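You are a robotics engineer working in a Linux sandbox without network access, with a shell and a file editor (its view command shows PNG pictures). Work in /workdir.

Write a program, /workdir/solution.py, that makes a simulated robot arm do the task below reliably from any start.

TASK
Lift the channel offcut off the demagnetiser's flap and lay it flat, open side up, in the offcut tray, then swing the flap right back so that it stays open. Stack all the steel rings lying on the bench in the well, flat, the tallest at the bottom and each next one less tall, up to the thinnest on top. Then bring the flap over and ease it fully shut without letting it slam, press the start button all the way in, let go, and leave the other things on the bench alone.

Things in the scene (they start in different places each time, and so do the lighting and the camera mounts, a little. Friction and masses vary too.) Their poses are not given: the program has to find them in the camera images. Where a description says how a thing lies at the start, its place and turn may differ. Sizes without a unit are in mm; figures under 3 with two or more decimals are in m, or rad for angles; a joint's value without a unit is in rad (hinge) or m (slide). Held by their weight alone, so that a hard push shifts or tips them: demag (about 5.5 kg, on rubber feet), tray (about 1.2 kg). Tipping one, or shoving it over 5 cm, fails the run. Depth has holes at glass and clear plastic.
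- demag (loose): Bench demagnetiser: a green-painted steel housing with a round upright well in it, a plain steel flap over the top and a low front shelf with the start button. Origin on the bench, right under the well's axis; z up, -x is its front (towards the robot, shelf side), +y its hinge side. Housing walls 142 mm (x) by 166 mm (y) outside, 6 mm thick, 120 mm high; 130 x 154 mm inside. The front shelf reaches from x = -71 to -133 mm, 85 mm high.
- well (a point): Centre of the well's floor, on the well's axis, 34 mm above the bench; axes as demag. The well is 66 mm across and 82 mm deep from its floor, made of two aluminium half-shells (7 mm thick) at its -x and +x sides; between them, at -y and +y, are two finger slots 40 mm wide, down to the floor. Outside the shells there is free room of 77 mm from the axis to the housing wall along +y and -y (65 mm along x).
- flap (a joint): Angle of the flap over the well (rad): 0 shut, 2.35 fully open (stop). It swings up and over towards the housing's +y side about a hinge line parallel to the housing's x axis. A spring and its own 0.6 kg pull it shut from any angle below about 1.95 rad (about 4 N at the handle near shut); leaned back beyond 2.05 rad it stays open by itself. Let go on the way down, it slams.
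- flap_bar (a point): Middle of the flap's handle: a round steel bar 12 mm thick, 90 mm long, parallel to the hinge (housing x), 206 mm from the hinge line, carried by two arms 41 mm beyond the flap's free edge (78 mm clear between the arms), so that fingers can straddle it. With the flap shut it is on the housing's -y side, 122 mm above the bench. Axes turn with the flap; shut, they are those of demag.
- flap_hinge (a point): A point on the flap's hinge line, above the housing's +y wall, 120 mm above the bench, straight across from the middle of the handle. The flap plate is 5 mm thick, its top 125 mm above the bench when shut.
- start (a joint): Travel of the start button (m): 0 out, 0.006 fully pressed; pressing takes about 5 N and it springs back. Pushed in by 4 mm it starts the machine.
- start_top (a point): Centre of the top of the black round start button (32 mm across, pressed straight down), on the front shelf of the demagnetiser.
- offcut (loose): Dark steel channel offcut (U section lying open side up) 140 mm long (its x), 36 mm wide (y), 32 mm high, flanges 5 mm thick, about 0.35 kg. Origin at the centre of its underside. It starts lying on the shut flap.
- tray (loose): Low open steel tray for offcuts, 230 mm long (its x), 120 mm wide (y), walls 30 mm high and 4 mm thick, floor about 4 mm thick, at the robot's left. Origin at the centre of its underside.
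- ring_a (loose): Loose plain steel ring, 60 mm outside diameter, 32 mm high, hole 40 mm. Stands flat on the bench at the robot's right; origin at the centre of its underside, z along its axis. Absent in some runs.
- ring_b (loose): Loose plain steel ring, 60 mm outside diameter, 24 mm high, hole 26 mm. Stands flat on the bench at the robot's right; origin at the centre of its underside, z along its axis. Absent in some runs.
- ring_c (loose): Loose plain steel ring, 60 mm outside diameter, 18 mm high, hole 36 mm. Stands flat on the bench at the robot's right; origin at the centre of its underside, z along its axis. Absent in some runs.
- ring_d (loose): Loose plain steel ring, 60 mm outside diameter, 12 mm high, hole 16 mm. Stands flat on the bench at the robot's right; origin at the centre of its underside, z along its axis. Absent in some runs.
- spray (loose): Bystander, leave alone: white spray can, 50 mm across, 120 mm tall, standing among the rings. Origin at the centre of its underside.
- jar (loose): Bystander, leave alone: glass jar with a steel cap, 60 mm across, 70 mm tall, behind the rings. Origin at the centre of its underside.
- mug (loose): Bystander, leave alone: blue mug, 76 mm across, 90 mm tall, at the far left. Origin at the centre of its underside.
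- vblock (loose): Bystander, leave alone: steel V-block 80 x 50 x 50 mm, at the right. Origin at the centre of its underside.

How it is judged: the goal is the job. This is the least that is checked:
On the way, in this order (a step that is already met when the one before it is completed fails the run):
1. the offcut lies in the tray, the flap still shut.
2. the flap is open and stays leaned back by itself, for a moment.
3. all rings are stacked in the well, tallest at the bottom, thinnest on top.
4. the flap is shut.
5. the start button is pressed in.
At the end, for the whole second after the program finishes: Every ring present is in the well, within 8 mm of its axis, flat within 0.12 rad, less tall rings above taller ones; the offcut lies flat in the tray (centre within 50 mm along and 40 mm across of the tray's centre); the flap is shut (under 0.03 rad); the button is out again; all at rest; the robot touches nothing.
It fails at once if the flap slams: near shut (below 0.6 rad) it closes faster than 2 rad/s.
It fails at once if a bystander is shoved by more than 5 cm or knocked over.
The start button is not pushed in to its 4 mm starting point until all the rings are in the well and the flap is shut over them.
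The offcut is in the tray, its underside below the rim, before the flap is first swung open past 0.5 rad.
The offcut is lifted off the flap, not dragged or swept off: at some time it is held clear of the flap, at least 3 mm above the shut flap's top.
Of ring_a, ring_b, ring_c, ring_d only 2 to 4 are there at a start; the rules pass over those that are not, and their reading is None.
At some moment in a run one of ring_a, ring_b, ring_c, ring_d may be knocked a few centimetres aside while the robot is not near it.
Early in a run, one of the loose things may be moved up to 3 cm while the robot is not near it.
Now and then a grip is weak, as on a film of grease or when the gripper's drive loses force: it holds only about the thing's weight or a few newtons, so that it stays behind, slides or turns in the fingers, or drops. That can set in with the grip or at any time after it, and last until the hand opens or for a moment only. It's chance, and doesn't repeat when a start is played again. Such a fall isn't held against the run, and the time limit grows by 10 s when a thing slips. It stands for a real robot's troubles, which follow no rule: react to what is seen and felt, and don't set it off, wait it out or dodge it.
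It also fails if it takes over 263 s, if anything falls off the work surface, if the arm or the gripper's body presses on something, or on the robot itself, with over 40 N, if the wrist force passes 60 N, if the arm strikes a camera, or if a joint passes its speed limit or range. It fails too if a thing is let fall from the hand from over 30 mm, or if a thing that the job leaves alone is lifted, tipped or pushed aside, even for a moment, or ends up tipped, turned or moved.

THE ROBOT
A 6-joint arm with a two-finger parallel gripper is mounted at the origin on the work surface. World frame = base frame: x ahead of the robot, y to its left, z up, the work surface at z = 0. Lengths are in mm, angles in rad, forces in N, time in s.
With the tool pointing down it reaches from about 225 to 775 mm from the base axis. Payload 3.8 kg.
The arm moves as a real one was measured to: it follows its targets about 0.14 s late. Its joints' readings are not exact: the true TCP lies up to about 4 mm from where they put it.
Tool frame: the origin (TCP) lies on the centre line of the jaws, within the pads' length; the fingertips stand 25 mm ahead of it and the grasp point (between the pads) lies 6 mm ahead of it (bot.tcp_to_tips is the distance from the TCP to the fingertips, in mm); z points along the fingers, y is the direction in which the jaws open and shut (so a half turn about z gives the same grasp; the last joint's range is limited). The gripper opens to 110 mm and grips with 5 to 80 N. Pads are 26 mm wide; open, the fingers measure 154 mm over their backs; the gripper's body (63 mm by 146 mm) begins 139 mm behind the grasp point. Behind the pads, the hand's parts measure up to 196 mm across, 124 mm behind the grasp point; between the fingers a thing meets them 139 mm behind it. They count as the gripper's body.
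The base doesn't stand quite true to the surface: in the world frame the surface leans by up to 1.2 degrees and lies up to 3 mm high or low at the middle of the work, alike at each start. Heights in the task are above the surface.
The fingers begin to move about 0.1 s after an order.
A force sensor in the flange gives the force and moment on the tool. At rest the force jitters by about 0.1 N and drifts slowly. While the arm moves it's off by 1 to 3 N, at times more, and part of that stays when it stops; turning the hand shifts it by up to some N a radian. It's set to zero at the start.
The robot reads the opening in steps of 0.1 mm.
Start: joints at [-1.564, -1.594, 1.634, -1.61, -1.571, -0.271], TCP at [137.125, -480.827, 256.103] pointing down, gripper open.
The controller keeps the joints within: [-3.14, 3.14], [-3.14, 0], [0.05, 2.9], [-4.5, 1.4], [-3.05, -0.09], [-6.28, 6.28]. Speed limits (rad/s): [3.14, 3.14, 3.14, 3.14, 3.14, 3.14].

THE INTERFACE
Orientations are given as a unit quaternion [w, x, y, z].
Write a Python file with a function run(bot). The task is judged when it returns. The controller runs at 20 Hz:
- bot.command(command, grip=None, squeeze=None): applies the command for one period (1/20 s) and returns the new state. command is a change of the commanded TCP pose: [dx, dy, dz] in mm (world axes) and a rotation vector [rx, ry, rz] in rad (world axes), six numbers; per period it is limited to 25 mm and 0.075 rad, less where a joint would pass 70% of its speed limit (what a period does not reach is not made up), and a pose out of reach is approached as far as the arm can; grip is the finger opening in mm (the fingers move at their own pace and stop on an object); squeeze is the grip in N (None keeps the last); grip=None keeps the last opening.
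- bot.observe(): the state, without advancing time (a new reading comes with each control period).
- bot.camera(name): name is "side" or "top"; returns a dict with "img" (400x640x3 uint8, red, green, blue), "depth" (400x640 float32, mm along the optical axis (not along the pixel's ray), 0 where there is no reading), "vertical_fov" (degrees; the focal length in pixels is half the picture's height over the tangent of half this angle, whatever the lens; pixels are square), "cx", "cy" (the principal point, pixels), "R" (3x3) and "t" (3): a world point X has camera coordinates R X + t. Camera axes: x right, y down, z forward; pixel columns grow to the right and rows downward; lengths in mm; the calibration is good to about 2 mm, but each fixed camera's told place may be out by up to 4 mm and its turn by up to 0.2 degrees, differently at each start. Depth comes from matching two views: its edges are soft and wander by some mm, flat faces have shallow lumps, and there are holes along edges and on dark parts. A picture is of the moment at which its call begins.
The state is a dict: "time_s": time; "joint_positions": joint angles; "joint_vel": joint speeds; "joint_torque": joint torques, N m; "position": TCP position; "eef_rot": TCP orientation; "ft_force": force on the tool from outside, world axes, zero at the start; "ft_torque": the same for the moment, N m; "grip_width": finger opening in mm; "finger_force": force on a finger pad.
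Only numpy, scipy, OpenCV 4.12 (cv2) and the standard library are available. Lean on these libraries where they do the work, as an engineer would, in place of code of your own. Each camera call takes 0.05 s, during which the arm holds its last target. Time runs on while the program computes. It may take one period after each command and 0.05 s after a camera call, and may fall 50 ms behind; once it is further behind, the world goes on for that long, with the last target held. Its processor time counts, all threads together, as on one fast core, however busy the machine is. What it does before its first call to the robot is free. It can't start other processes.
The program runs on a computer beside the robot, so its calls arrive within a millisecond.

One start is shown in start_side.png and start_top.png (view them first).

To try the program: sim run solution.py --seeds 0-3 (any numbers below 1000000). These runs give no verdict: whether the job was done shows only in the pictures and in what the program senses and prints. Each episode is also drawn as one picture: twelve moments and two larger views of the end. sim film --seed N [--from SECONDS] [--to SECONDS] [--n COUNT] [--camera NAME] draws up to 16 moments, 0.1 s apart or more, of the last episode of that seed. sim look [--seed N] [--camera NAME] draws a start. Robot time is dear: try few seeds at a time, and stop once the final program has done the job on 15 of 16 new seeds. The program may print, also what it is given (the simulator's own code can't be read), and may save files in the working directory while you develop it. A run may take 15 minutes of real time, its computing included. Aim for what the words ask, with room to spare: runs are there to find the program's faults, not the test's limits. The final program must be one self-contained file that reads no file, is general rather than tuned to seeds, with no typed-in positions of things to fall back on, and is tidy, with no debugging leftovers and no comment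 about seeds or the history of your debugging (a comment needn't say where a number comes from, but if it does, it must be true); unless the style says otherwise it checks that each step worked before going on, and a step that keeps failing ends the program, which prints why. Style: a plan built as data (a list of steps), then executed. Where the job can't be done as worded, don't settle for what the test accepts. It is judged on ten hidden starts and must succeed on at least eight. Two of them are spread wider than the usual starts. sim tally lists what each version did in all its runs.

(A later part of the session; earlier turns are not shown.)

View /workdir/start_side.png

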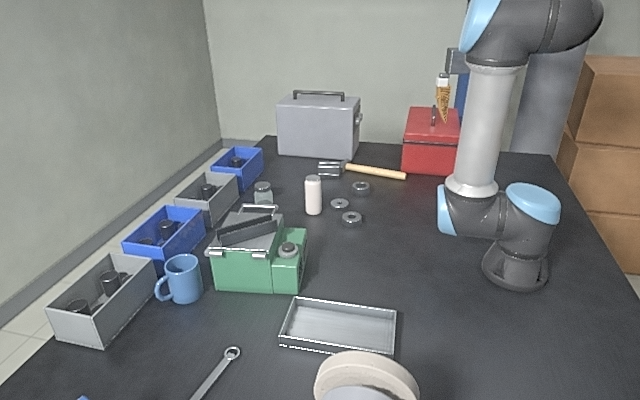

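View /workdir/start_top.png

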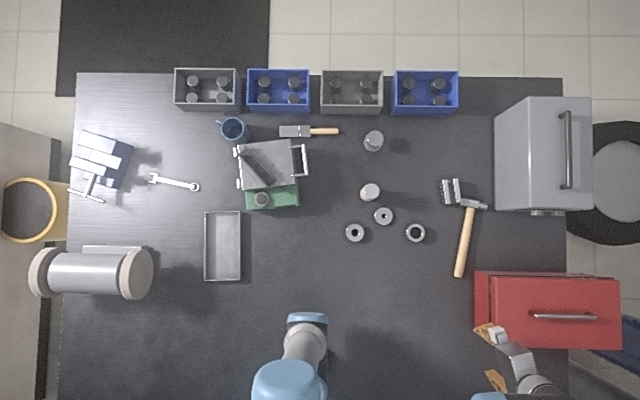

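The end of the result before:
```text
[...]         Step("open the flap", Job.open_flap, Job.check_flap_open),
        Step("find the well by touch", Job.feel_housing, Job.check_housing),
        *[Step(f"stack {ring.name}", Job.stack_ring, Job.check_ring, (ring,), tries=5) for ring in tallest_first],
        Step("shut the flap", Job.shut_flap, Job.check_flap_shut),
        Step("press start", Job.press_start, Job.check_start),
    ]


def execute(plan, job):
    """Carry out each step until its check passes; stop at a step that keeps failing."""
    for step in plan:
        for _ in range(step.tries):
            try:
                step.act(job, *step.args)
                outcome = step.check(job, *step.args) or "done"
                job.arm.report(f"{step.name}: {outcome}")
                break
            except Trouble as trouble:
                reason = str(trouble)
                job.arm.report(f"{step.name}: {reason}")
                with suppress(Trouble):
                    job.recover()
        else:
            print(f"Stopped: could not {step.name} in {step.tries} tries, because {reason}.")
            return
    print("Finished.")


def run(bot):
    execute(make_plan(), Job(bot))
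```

```bash
cd /workdir; sed -n 330,600p solution.py
```

```bash
cd /workdir; sed -n 600,832p solution.py; cat moved.py devhook.py show.py lg.py
```

View /workdir/pics/film_61_211.png

```text
    left, groove, right = heights[:, :14].max(axis=1), heights[:, 13:20].min(axis=1), heights[:, 19:].max(axis=1)
    # Seen from straight above, a flange is hardly a pixel wide and reads at a third of its height.
    is_channel = np.percentile(np.minimum(left, right), 20) > 7 and np.median((left + right) / 2 - groove) > 4
    return pose if is_channel and np.median(heights[:, [0, -1]], axis=0).min() < 10 else None


def find_rings(view, base, centre, reach):
    """Where each ring that lies flat on the level base is, by ring."""
    maps = []
    for ring in RINGS:
        def shape(xy):
            radius = np.linalg.norm(xy, axis=-1)
            solid = (radius < RING_RADIUS) & (radius > ring.hole / 2)
            return base + ring.height * solid, radius < RING_RADIUS + 6

        top = base + ring.height
        (misfit,), places = view.misfits([shape], 40, top, (base, top + 10), centre, reach, ceiling=top + 9)
        maps.append(misfit)
    best_nearby = ndimage.minimum_filter(np.min(maps, axis=0), size=15)
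    spokes = circle(48)
    found = {}
    for ring, misfit in zip(RINGS, maps):
        top = base + ring.height
        rims = np.r_[RING_RADIUS * spokes, ring.hole / 2 * spokes]
        candidates = (misfit <= best_nearby) & (misfit < 0.28 * ring.height)
        for xy in places[candidates][np.argsort(misfit[candidates])]:
            face, around = (view.sample(view.height, xy + radius * spokes, top) - base
                            for radius in ((RING_RADIUS + ring.hole / 2) / 2, RING_RADIUS + 11))
            if np.percentile(face, 10) > 0.5 * ring.height and np.median(around) < 0.25 * ring.height:
                edges = np.c_[rims, np.full(len(rims), top)]
                found[ring] = view.snap(Pose(xy), edges, np.r_[spokes, spokes], reach=4.5, turning=False).xy
                break
    return found


def find_tipped_ring(view, earlier, ring, other_rings):
    """Centre and upward axis of a ring lying anyhow, fitted to what is new since the earlier view; or None."""
    new = (view.since(earlier).height > 8) & (abs(view.height - 100) < 100) & within_reach(view.points)
    for point in other_rings:
        new &= np.linalg.norm(view.points[..., :2] - point[:2], axis=-1) > RING_RADIUS + 8
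    labels, _ = ndimage.label(ndimage.binary_opening(new))
    sizes = np.bincount(labels[labels > 0], minlength=1)
    if not 50 < sizes.max() < 600:
        return None
    blob = labels == sizes.argmax()
    surface = view.points[blob]
    nearby = view.points[ndimage.binary_dilation(blob, iterations=4)]
    to_eye = (view.eye - nearby) / np.linalg.norm(view.eye - nearby, axis=1, keepdims=True)
    air = np.vstack([nearby + gap * to_eye for gap in (8, 20, 35)])

    def axis_of(fit):
        return Rotation.from_rotvec([fit[3], fit[4], 0]).apply(UP)

    def outside(points, fit):
        along = (points - fit[:3]) @ axis_of(fit)
        radius = np.linalg.norm(points - fit[:3] - np.outer(along, axis_of(fit)), axis=1)
        return np.max([radius - RING_RADIUS, ring.hole / 2 - radius, abs(along) - ring.height / 2], axis=0)

    def errors(fit):
        return np.r_[outside(surface, fit), np.minimum(outside(air, fit), 0)]

    middle = surface.mean(axis=0) - 10 * UP
    starts = [np.r_[middle, tilt * side] for tilt in (0.4, 1.2) for side in circle(6)]
    fits = [optimize.least_squares(errors, start, loss="soft_l1", x_scale=[30, 30, 30, 1, 1], max_nfev=25)
            for start in starts]
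    best = min(fits, key=lambda fit: fit.cost).x
    if np.median(abs(outside(surface, best))) > 4:
        return None
    return best[:3], axis_of(best) * np.copysign(1, axis_of(best)[2])


def ring_is_seated(view, demag, ring, seat):
    """Whether the ring's face shows in the well, at the right height, towards each of the two slots."""
    top = seat + ring.height
    spots = grid(np.arange(-10, 11, 2), np.arange(2, RING_RADIUS - 2, 2))
    faces = [np.percentile(view.sample(view.height, demag.to_bench(side * spots), top), 85) for side in (1, -1)]
    return all(top - 2 - 0.45 * ring.height < face < top + 4 for face in faces)


# ---------------------------------------------------------------- moving and feeling

FAST, CARRYING, WARY, GENTLE = 400.0, 250.0, 18.0, 8.0      # speeds, mm/s
ACCELERATION, TURN_RATE = 1200.0, 1.3
CONTACT_FORCE, CONTACT_STIFFNESS = 4.0, 15.0                # N, N/mm
PAD_HALF_WIDTH = 13


def hand(yaw, tilt=0.0, pitch=0.0):
    """Fingers down, jaws along the y axis turned by yaw; tilt leans the fingers towards y, pitch towards x."""
    return Rotation.from_euler("ZXY", [yaw, np.pi + tilt, pitch])


def hand_clearance(obstacles, tip, rotation, opening):
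    """Least sideways distance from the obstacles to the hand."""
    local = rotation.inv().apply(obstacles - tip)
    local = local[local[:, 2] < 3]
    if not len(local):
        return np.inf
    behind_tips = -local[:, 2]
    half_x = np.interp(behind_tips, [100, 110, 135, 145], [PAD_HALF_WIDTH, 20, 20, 32])
    half_y = opening / 2 + np.interp(behind_tips, [0, 80, 110], [4, 39, 43])
    half_y = np.where(behind_tips > 135, np.maximum(half_y, 73), half_y)
    gaps = abs(local[:, :2]) - np.c_[half_x, half_y]
    return (np.linalg.norm(np.maximum(gaps, 0), axis=1) + np.minimum(gaps.max(axis=1), 0)).min()


def room_with_ring(obstacles, tip, rotation, opening):
    """Like hand_clearance, with a ring between the fingertips."""
    to_ring = np.linalg.norm(obstacles[:, :2] - tip[:2], axis=1).min(initial=np.inf) - RING_RADIUS
    return min(to_ring, hand_clearance(obstacles, tip, rotation, opening))


class Arm:
    """The robot, steered by the point midway between its fingertips, in the bench frame."""

    def __init__(self, bot, bench):
        self.bot = bot
        self.level, self.origin = bench
        self.offset = np.zeros(3)       # where the arm finds a thing, less where the camera sees it
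        self.held_width = None          # the opening at which a thing is being held
        self.squeeze = 0
        self.state = bot.observe()
        self.aim_where_it_is()

    @property
    def rotation(self):
        return self.level.inv() * Rotation.from_quat(self.state["eef_rot"], scalar_first=True)

    @property
    def tip(self):
        tcp = self.level.inv().apply(self.state["position"] - self.origin)
        return tcp + self.rotation.apply(self.bot.tcp_to_tips * UP) - self.offset

    @property
    def force(self):
        return self.level.inv().apply(self.state["ft_force"])

    @property
    def width(self):
        return self.state["grip_width"]

    @property
    def grip_is_weak(self):
        return self.state["finger_force"] < 0.7 * self.squeeze

    def report(self, text):
        print(f"{self.state['time_s']:5.1f} s  {text}")

    def aim_where_it_is(self):
        self.aim, self.aim_rotation = self.tip, self.rotation

    def calibrate(self, error):
        """Take in that a thing was felt this far from where it was seen."""
        self.offset += error
        self.aim = self.aim - error

    def step(self, tip=None, rotation=None, grip=None, squeeze=None):
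        """One control period towards a pose; notices when a held thing is lost."""
        tip = self.aim if tip is None else tip
        rotation = self.aim_rotation if rotation is None else rotation
        fingers = self.bot.tcp_to_tips * UP
        shift = tip - rotation.apply(fingers) - (self.aim - self.aim_rotation.apply(fingers))
        twist = (rotation * self.aim_rotation.inv()).as_rotvec()
        self.state = self.bot.command(self.level.apply([shift, twist]).ravel(), grip=grip, squeeze=squeeze)
        self.aim, self.aim_rotation = np.array(tip, float), rotation
        if self.held_width and self.width < max(self.held_width - 7, 1):
            self.held_width = None
            raise Trouble("it slipped out of the fingers")

    def wait(self, seconds):
        """Hold still; returns the mean force meanwhile."""
        forces = []
        for _ in range(round(seconds / PERIOD)):
            self.step()
            forces.append(self.force)
        return np.mean(forces, axis=0)

    def follow(self, path, seconds):
        """Run through path(0..1), which gives fingertip and rotation, starting and stopping smoothly."""
        for u in np.linspace(0, 1, int(np.ceil(seconds / PERIOD)) + 1)[1:]:
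            self.step(*path(u * u * (3 - 2 * u)))

    def move(self, tip, rotation=None, speed=FAST):
        """Go in a straight line."""
        start, start_rotation = self.aim, self.aim_rotation
        shift = tip - start
        twist = np.zeros(3) if rotation is None else (rotation * start_rotation.inv()).as_rotvec()
        distance = np.linalg.norm(shift)
        swing = np.arctan2(tip[1], tip[0]) - np.arctan2(start[1], start[0])
        turning = max(np.linalg.norm(twist), 0.75 * abs(swing - twist[2]), 0.75 * abs(swing))
        seconds = max(1.5 * distance / speed, np.sqrt(6 * distance / ACCELERATION), 1.5 * turning / TURN_RATE, 0.1)
        self.follow(lambda u: (start + u * shift, Rotation.from_rotvec(u * twist) * start_rotation), seconds)

    def go(self, tip, rotation=None, speed=FAST):
        """Move through free space, come to rest, and make up what the controller left out."""
        rotation = self.aim_rotation if rotation is None else rotation
        if not within_reach(tip):
            raise Trouble(f"{np.round(tip)} is outside the work area")
        for _ in range(3):
            self.move(tip, rotation, speed)
            self.wait(0.3)
            if np.linalg.norm(self.tip - tip) < 1 and (self.rotation * rotation.inv()).magnitude() < 0.01:
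                return
            self.wait(0.2)
            self.aim_where_it_is()
        raise Trouble(f"the arm cannot reach {np.round(tip)}")

    def rise(self, z, speed=FAST):
        if self.aim[2] < z:
            self.move(np.append(self.aim[:2], z), speed=speed)

    def feel(self, direction, distance, slow_from=0.0, threshold=CONTACT_FORCE, yielding=False):
        """Advance until something resists; returns the fingertips' place at first touch, or None.

        The pace drops from WARY to GENTLE after slow_from. A yielding hand gives way sideways.
        """
        rest = self.wait(0.2)
        travelled = 0.0
        while travelled < distance:
            stride = PERIOD * (WARY if travelled < slow_from else GENTLE)
            push = self.force - rest
            sideways = push - (push @ direction) * direction
            size = np.linalg.norm(sideways)
            give = sideways * min(0.06 * (size - 3), 0.5) / size if yielding and size > 3 else 0
            self.step(self.aim + stride * direction + give)
            travelled += stride
            resistance = (rest - self.force) @ direction
            if resistance > threshold:
                touch = self.tip - direction * resistance / CONTACT_STIFFNESS
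                self.step(self.aim + ((self.tip - self.aim) @ direction) * direction)
                if (rest - self.force) @ direction > 0.8 * threshold:
                    return touch
        return None

    def set_jaws(self, opening):
        """Order an opening; the fingers get there while the arm moves on."""
        self.held_width = None
        self.step(grip=opening, squeeze=40)

    def grip(self, width, squeeze, widest=None):
        """Close on a thing and check that it is between the pads, which give a little, and firmly held."""
        self.squeeze = squeeze
        for _ in range(3):
            for opening in np.arange(self.width, width - 5, -4):
                self.step(grip=opening, squeeze=squeeze)
            self.step(grip=0, squeeze=squeeze)
            self.wait(0.45)
            if not max(width - 11, 1.5) < self.width < (widest or width + 1):
                raise Trouble(f"the fingers closed to {self.width:.1f} mm, not {width} mm")
            if not self.grip_is_weak:
                self.held_width = self.width
                return
            self.report("the grip feels weak; gripping afresh")
            self.release(self.width + 8, rate=20)
        raise Trouble("the grip is too weak")

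    def release(self, opening, rate=60.0):
        self.held_width = None
        for width in np.arange(self.width, opening, rate * PERIOD):
            self.step(grip=width)
        self.step(grip=opening)
        self.wait(0.25)


# ---------------------------------------------------------------- the steps

LOOKOUT = np.array([265.0, 40.0, 290.0])    # fingertips here leave the top camera a clear view
TRAVEL_HEIGHT = 190                         # over everything in the work area but the open flap
CARRY_HEIGHT = 148                          # over the housing and the bystanders
LOW_CARRY_HEIGHT = 50                       # over the rings
TIP_GAP = 2.5                               # fingertips above the underside of a held thing
```

```text
TIP_GAP = 2.5                               # fingertips above the underside of a held thing
SQUEEZE, BAR_SQUEEZE = 35, 15               # N; the bar has to turn between the pads
BAR_DEPTH = 23                              # the bar lies this far back from the fingertips
BAR_OPENING = 36
BAR_GIVE = 2.5                              # a pad yields this much before the bar is felt
GAUGE_Y = -48                               # a stretch of the shelf well away from the button


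class Grasp(NamedTuple):
    point: np.ndarray   # on the surface that the fingertips come down to
    yaw: float
    height: float       # of the thing above that surface
    width: float
    opening: float

    def clearance(self, obstacles):
        return hand_clearance(obstacles, self.point, hand(self.yaw), self.opening)


class Job:
    """What is known of the scene, and the actions and checks that the plan is made of."""

    def __init__(self, bot):
        self.bot = bot
        self.view = self.first_view = View([bot.camera("top") for _ in range(4)])
        self.arm = Arm(bot, self.view.bench)
        self.demag = None
        self.view_before_pick = None    # to tell by comparison where a dropped ring went
        self.felt_demag = None          # the demagnetiser's pose when its walls were last touched
        self.picked_at = None           # fingertips and rotation with which the held thing was taken
        self.rings_seen = set()
        self.stack = []

    # Looking and recovering

    def look(self):
        """Get the arm out of the way and take in the scene afresh."""
        arm = self.arm
        if np.linalg.norm(arm.aim - LOOKOUT) > 5:
            arm.rise(TRAVEL_HEIGHT)
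            arm.go(LOOKOUT, hand(0))
        self.view = View([self.bot.camera("top") for _ in range(4)], self.view.bench)
        self.demag = find_demag(self.view, self.demag)

    def loose_rings(self):
        """Place of the underside of each ring that lies flat on the bench or the shelf."""
        rings = {}
        for base, area in ((0, WHOLE_BENCH), (SHELF_TOP, (self.demag.to_bench([-102, -30]), 50))):
            rings |= {ring: np.append(xy, base) for ring, xy in find_rings(self.view, base, *area).items()}
        self.rings_seen |= set(rings)
        return rings

    def flap_angle(self):
        return find_flap_angle(self.view, self.demag)

    def check_survey(self):
        find_tray(self.view)
        self.locate_offcut()
        self.loose_rings()

    def recover(self):
        """After trouble: put back what is held, get the fingers clear and look again."""
        arm = self.arm
        if arm.held_width and self.picked_at:
            with suppress(Trouble):
                tip, rotation = self.picked_at
                arm.rise(TRAVEL_HEIGHT, 150)
                arm.go(np.append(tip[:2], arm.aim[2]), rotation, CARRYING)
                arm.go(tip + 55 * UP, speed=CARRYING)
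                arm.feel(-UP, 65, slow_from=50)
        self.picked_at = None
        if arm.held_width or arm.state["finger_force"] > 3:
            arm.release(arm.width + 10, rate=15)
        self.back_off()
        arm.wait(0.5)
        self.look()

    def back_off(self):
        if np.linalg.norm(self.arm.aim - LOOKOUT) > 5:
            self.arm.move(self.arm.aim - self.arm.aim_rotation.apply(60 * UP), speed=120)

    # Picking and putting

    def pick(self, grasp):
        """Reach down round a thing until the fingertips touch what it stands on, and grip it.

        Returns how much higher that surface was felt than it was expected.
        """
        arm, floor = self.arm, grasp.point[2]
        arm.set_jaws(grasp.opening)
        arm.go(np.append(grasp.point[:2], max(TRAVEL_HEIGHT, floor + 70)), hand(grasp.yaw))
        doubt = 6 if arm.offset[2] else 13
        arm.go(grasp.point + (grasp.height + doubt + 2) * UP)
        touch = arm.feel(-UP, grasp.height + 2 * doubt + 4, slow_from=grasp.height, yielding=True)
        if touch is None or touch[2] > floor + doubt + 2:
            raise Trouble("the fingers did not come down beside it")
        arm.move(touch + TIP_GAP * UP)
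        arm.grip(grasp.width, SQUEEZE)
        self.picked_at = arm.aim, arm.aim_rotation
        return touch[2] - floor

    def let_go(self, opening):
        self.picked_at = None
        self.arm.release(opening)

    # The offcut

    def locate_offcut(self):
        """The offcut's pose and the height of what it lies on: the flap or, once dropped, the bench or tray."""
        if pose := find_offcut(self.view, FLAP_TOP, self.demag.xy, 90):
            return pose, FLAP_TOP
        if pose := find_offcut(self.view.since(self.first_view), 0, *LEFT_HALF):
            return pose, TRAY_FLOOR / 2
        raise Trouble("the offcut is nowhere to be seen lying open side up")

    def offcut_is_in(self, tray):
        offcut = find_offcut(self.view.since(self.first_view), 0, tray.xy, 60)
        return (offcut and in_rectangle(tray.to_local(offcut.xy), 90, 72)
                and abs(half_turn_near(offcut.yaw - tray.yaw)) < 0.5)

    def place_in_tray(self, tray):
        """A pose well inside the tray at which the hand clears what stands around it."""
        around = self.view.obstacles(tray.xy)
        around = around[(around[:, 2] > TRAY_RIM + 10) & ~in_rectangle(tray.to_local(around[:, :2]), 200, 90)]

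        def merit(shift):
            tip = tray.point(*shift, TRAY_FLOOR + TIP_GAP)
            room = hand_clearance(around, tip, hand(tray.yaw), OFFCUT_WIDTH + 10)
            return min(room, 20) - np.linalg.norm(shift * [0.1, 0.5])

        shift = max(grid(range(-20, 21, 10), range(-12, 13, 4)).reshape(-1, 2), key=merit)
        return Pose(tray.to_bench(shift), half_turn_near(tray.yaw))

    def offcut_grasp(self, offcut, base, tray):
        """Grip the offcut across its middle or, if it is hemmed in, by one flange."""
        around = self.view.obstacles(offcut.xy)
        own = in_rectangle(offcut.to_local(around[:, :2]), OFFCUT_LENGTH + 16, OFFCUT_WIDTH + 16)
        x, y = TRAY_LENGTH / 2, TRAY_WIDTH / 2
        rim, _ = straight_edges([(-x, -y, x, -y, 0), (-x, y, x, y, 0), (-x, -y, -x, y, 0), (x, -y, x, y, 0)])
        around = np.r_[around[~own & (around[:, 2] > base + 15)], [tray.point(x, y, TRAY_RIM) for x, y, _ in rim]]
        flange = (OFFCUT_WIDTH - OFFCUT_WALL) / 2
        grasps = [Grasp(offcut.point(0, 0, base), offcut.yaw, OFFCUT_HEIGHT, OFFCUT_WIDTH, opening)
                  for opening in (70, 54)]
        grasps += [Grasp(offcut.point(0, side * flange, base + OFFCUT_WALL), offcut.yaw,
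                         OFFCUT_HEIGHT - OFFCUT_WALL, OFFCUT_WALL, opening=20) for side in (1, -1)]
        best = max(grasps, key=lambda grasp: min(grasp.clearance(around), 8))
        if best.clearance(around) < 0:
            raise Trouble("there is no room for the hand round the offcut")
        return best

    def move_offcut(self):
        arm = self.arm
        tray = find_tray(self.view)
        if self.offcut_is_in(tray):
            return
        goal = self.place_in_tray(tray)
        offcut, base = self.locate_offcut()
        offcut = Pose(offcut.xy, half_turn_near(offcut.yaw, goal.yaw))
        grasp = self.offcut_grasp(offcut, base, tray)
        error = self.pick(grasp)
        if base == FLAP_TOP:
            arm.calibrate(error * UP)
        over_tray = goal.to_bench(offcut.to_local(grasp.point[:2]))
        arm.rise(CARRY_HEIGHT, CARRYING)
        arm.go(np.append(over_tray, arm.aim[2]), hand(goal.yaw), CARRYING)
        arm.go(np.append(over_tray, TRAY_RIM + 17), speed=CARRYING)
        touch = arm.feel(-UP, TRAY_RIM + 21, slow_from=TRAY_RIM + 3, threshold=9, yielding=True)
        if touch is None or touch[2] > TRAY_RIM - 5:
            raise Trouble("the offcut did not come down on the tray's floor")
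        self.let_go(grasp.width + 10)
        arm.rise(TRAY_RIM + 15, 120)

    def check_offcut(self):
        self.look()
        if not self.offcut_is_in(find_tray(self.view)):
            raise Trouble("the offcut is not lying in the tray")

    # The flap

    def bar_grip(self, angle, lean):
        """Fingertips and rotation that hold the bar with the flap at this angle.

        Near shut the hand leans, so that the flap's weight lies on a pad instead of hanging by
        friction. When the swing ends far out, the hand also pitches outward to keep it in reach.
        """
        furthest = np.linalg.norm(self.demag.to_bench([0, flap_point(FLAP_STOP, BAR_REACH, BAR_RISE)[0]]))
        rotation = hand(self.demag.yaw, lean * (1 - angle / FLAP_STOP), np.clip((furthest - 720) / 300, 0, 0.35))
        bar = self.demag.point(0, *flap_point(angle, BAR_REACH, BAR_RISE))
        return bar + rotation.apply(BAR_DEPTH * UP), rotation

    def choose_lean(self):
        """The greatest lean at which the hand stays clear of what stands beside the handle."""
        around = self.view.obstacles(self.bar_grip(0, 0)[0][:2], 300)
        around = around[~in_box(self.demag.to_local(around[:, :2]), -145, 85, -140, 300)]
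        return max((0.7, 0.55, 0.4, 0.2),
                   key=lambda lean: min(hand_clearance(around, *self.bar_grip(0, lean), BAR_OPENING), 30))

    def take_bar(self, angle, lean):
        """Straddle the bar, find it by pressing it lightly towards its rest, and grip it.

        Returns how far from its expected place, along the jaws, the bar was.
        """
        arm = self.arm
        tip, rotation = self.bar_grip(angle, lean)
        along, to_rest = rotation.apply([UP, [0, 1 if angle < np.pi / 2 else -1, 0]])
        standoff = tip - (BAR_DEPTH + 16) * along
        arm.set_jaws(BAR_OPENING)
        arm.rise(standoff[2] + 30)
        arm.go(standoff + 45 * UP, rotation)
        arm.go(standoff)
        if arm.feel(along, BAR_DEPTH + 16, slow_from=np.inf, threshold=6, yielding=True) is not None:
            raise Trouble("the fingers ran into something beside the bar")
        slack = arm.width / 2 - BAR_RADIUS + BAR_GIVE
        touch = arm.feel(to_rest, 2 * slack)
        if touch is None:
            raise Trouble("the bar is not between the fingers")
        error = ((touch - tip) @ to_rest - slack) * to_rest
        arm.move(tip + error)
        arm.grip(2 * BAR_RADIUS, BAR_SQUEEZE)
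        return error

    def swing(self, start, end, lean):
        """Lead the held bar along its arc, blending out where the hand starts off the arc."""
        off_arc = self.arm.aim - self.bar_grip(start, lean)[0]

        def path(u):
            tip, rotation = self.bar_grip(start + u * (end - start), lean)
            return tip + max(1 - 3 * u, 0) * off_arc, rotation

        self.arm.follow(path, 2.5 * abs(end - start))

    def leave_bar(self):
        self.arm.release(BAR_OPENING - 6, rate=15)
from show import *
np.set_printoptions(precision=0,suppress=True,linewidth=250)
for r in sys.argv[1:]:
    vs=views('data/run_'+r)
    v=vs[1];p=v.points
    print(r,'tallest left/right',[round(np.percentile(v.height[m],99.9)) for m in ((p[...,1]>480)&(p[...,1]<900)&(p[...,0]>100)&(p[...,0]<850),(p[...,1]<-450)&(p[...,1]>-900)&(p[...,0]>0)&(p[...,0]<850))])
    for a,b in zip(vs[:4],vs[1:5]):
        m=ndimage.binary_opening((b.height-a.height>8)&(b.height<200)&(a.height>-10)&within_reach(b.points),iterations=2)
        l,n=ndimage.label(m)
        print('   %.0f-%.0f'%(a.t,b.t),[np.median(b.points[l==k],axis=0) for k in range(1,n+1) if (l==k).sum()>25])


# ---- development wrapper
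import pickle, os, time as _t, traceback
_run = run
class _Spy:
    def __init__(s, bot):
        s.bot = bot; s.tcp_to_tips = bot.tcp_to_tips; s.log = []; s.n = 0; s.buf = []
        s.dir = 'data/run_%d' % (_t.time_ns() % 10**9); os.makedirs(s.dir); print(s.dir)
    def observe(s): return s.bot.observe()
    def command(s, c, grip=None, squeeze=None):
        st = s.bot.command(c, grip=grip, squeeze=squeeze); s.log.append((np.array(c), grip, st)); return st
    def camera(s, n):
        c = s.bot.camera(n); s.buf.append(dict(c, time=s.bot.observe()['time_s'], name=n)); return c
def run(bot):
    np.set_printoptions(precision=2, suppress=True, linewidth=200)
    spy = _Spy(bot)
    try: _run(spy)
    except Exception: traceback.print_exc()
    finally:
        pickle.dump(spy.log, open(spy.dir + '/log.pkl', 'wb'))
        for i in range(0, len(spy.buf), 4):
            pickle.dump(spy.buf[i:i + 4], open(spy.dir + '/v%02d.pkl' % (i // 4), 'wb'))
import sys,pickle,glob,numpy as np,cv2
from solution import *
def views(d):
    out=[];b=None
    for f in sorted(glob.glob(d+'/v*.pkl')):
        s=pickle.load(open(f,'rb'));v=View(s,b);b=v.bench;v.t=s[0]['time'];out.append(v)
    return out
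if __name__=='__main__':
    vs=views(sys.argv[1]);ims=[]
    for k in sys.argv[2:]:
        v=vs[int(k)]
        col=cv2.applyColorMap(np.clip((v.height+10)*255/170,0,255).astype(np.uint8),cv2.COLORMAP_TURBO)
        a=np.hstack([v.colour[100:290,150:470,::-1].astype(np.uint8),col[100:290,150:470]])
        a=cv2.resize(a,None,fx=3,fy=3,interpolation=cv2.INTER_CUBIC);cv2.putText(a,'%s t=%.1f'%(k,v.t),(5,25),0,.8,(0,255,255),2);ims.append(a)
    cv2.imwrite('a.png',np.vstack(ims))
import sys,pickle,numpy as np
np.set_printoptions(precision=1,suppress=True,linewidth=200)
d,a,b,k=sys.argv[1],float(sys.argv[2]),float(sys.argv[3]),int(sys.argv[4])
L=[s for c,g,s in pickle.load(open(d+'/log.pkl','rb')) if a<=s['time_s']<=b]
for s in L[::k]: print('%.2f'%s['time_s'],s['position'],s['ft_force'],round(s['grip_width'],1),round(s['finger_force'],1))
```

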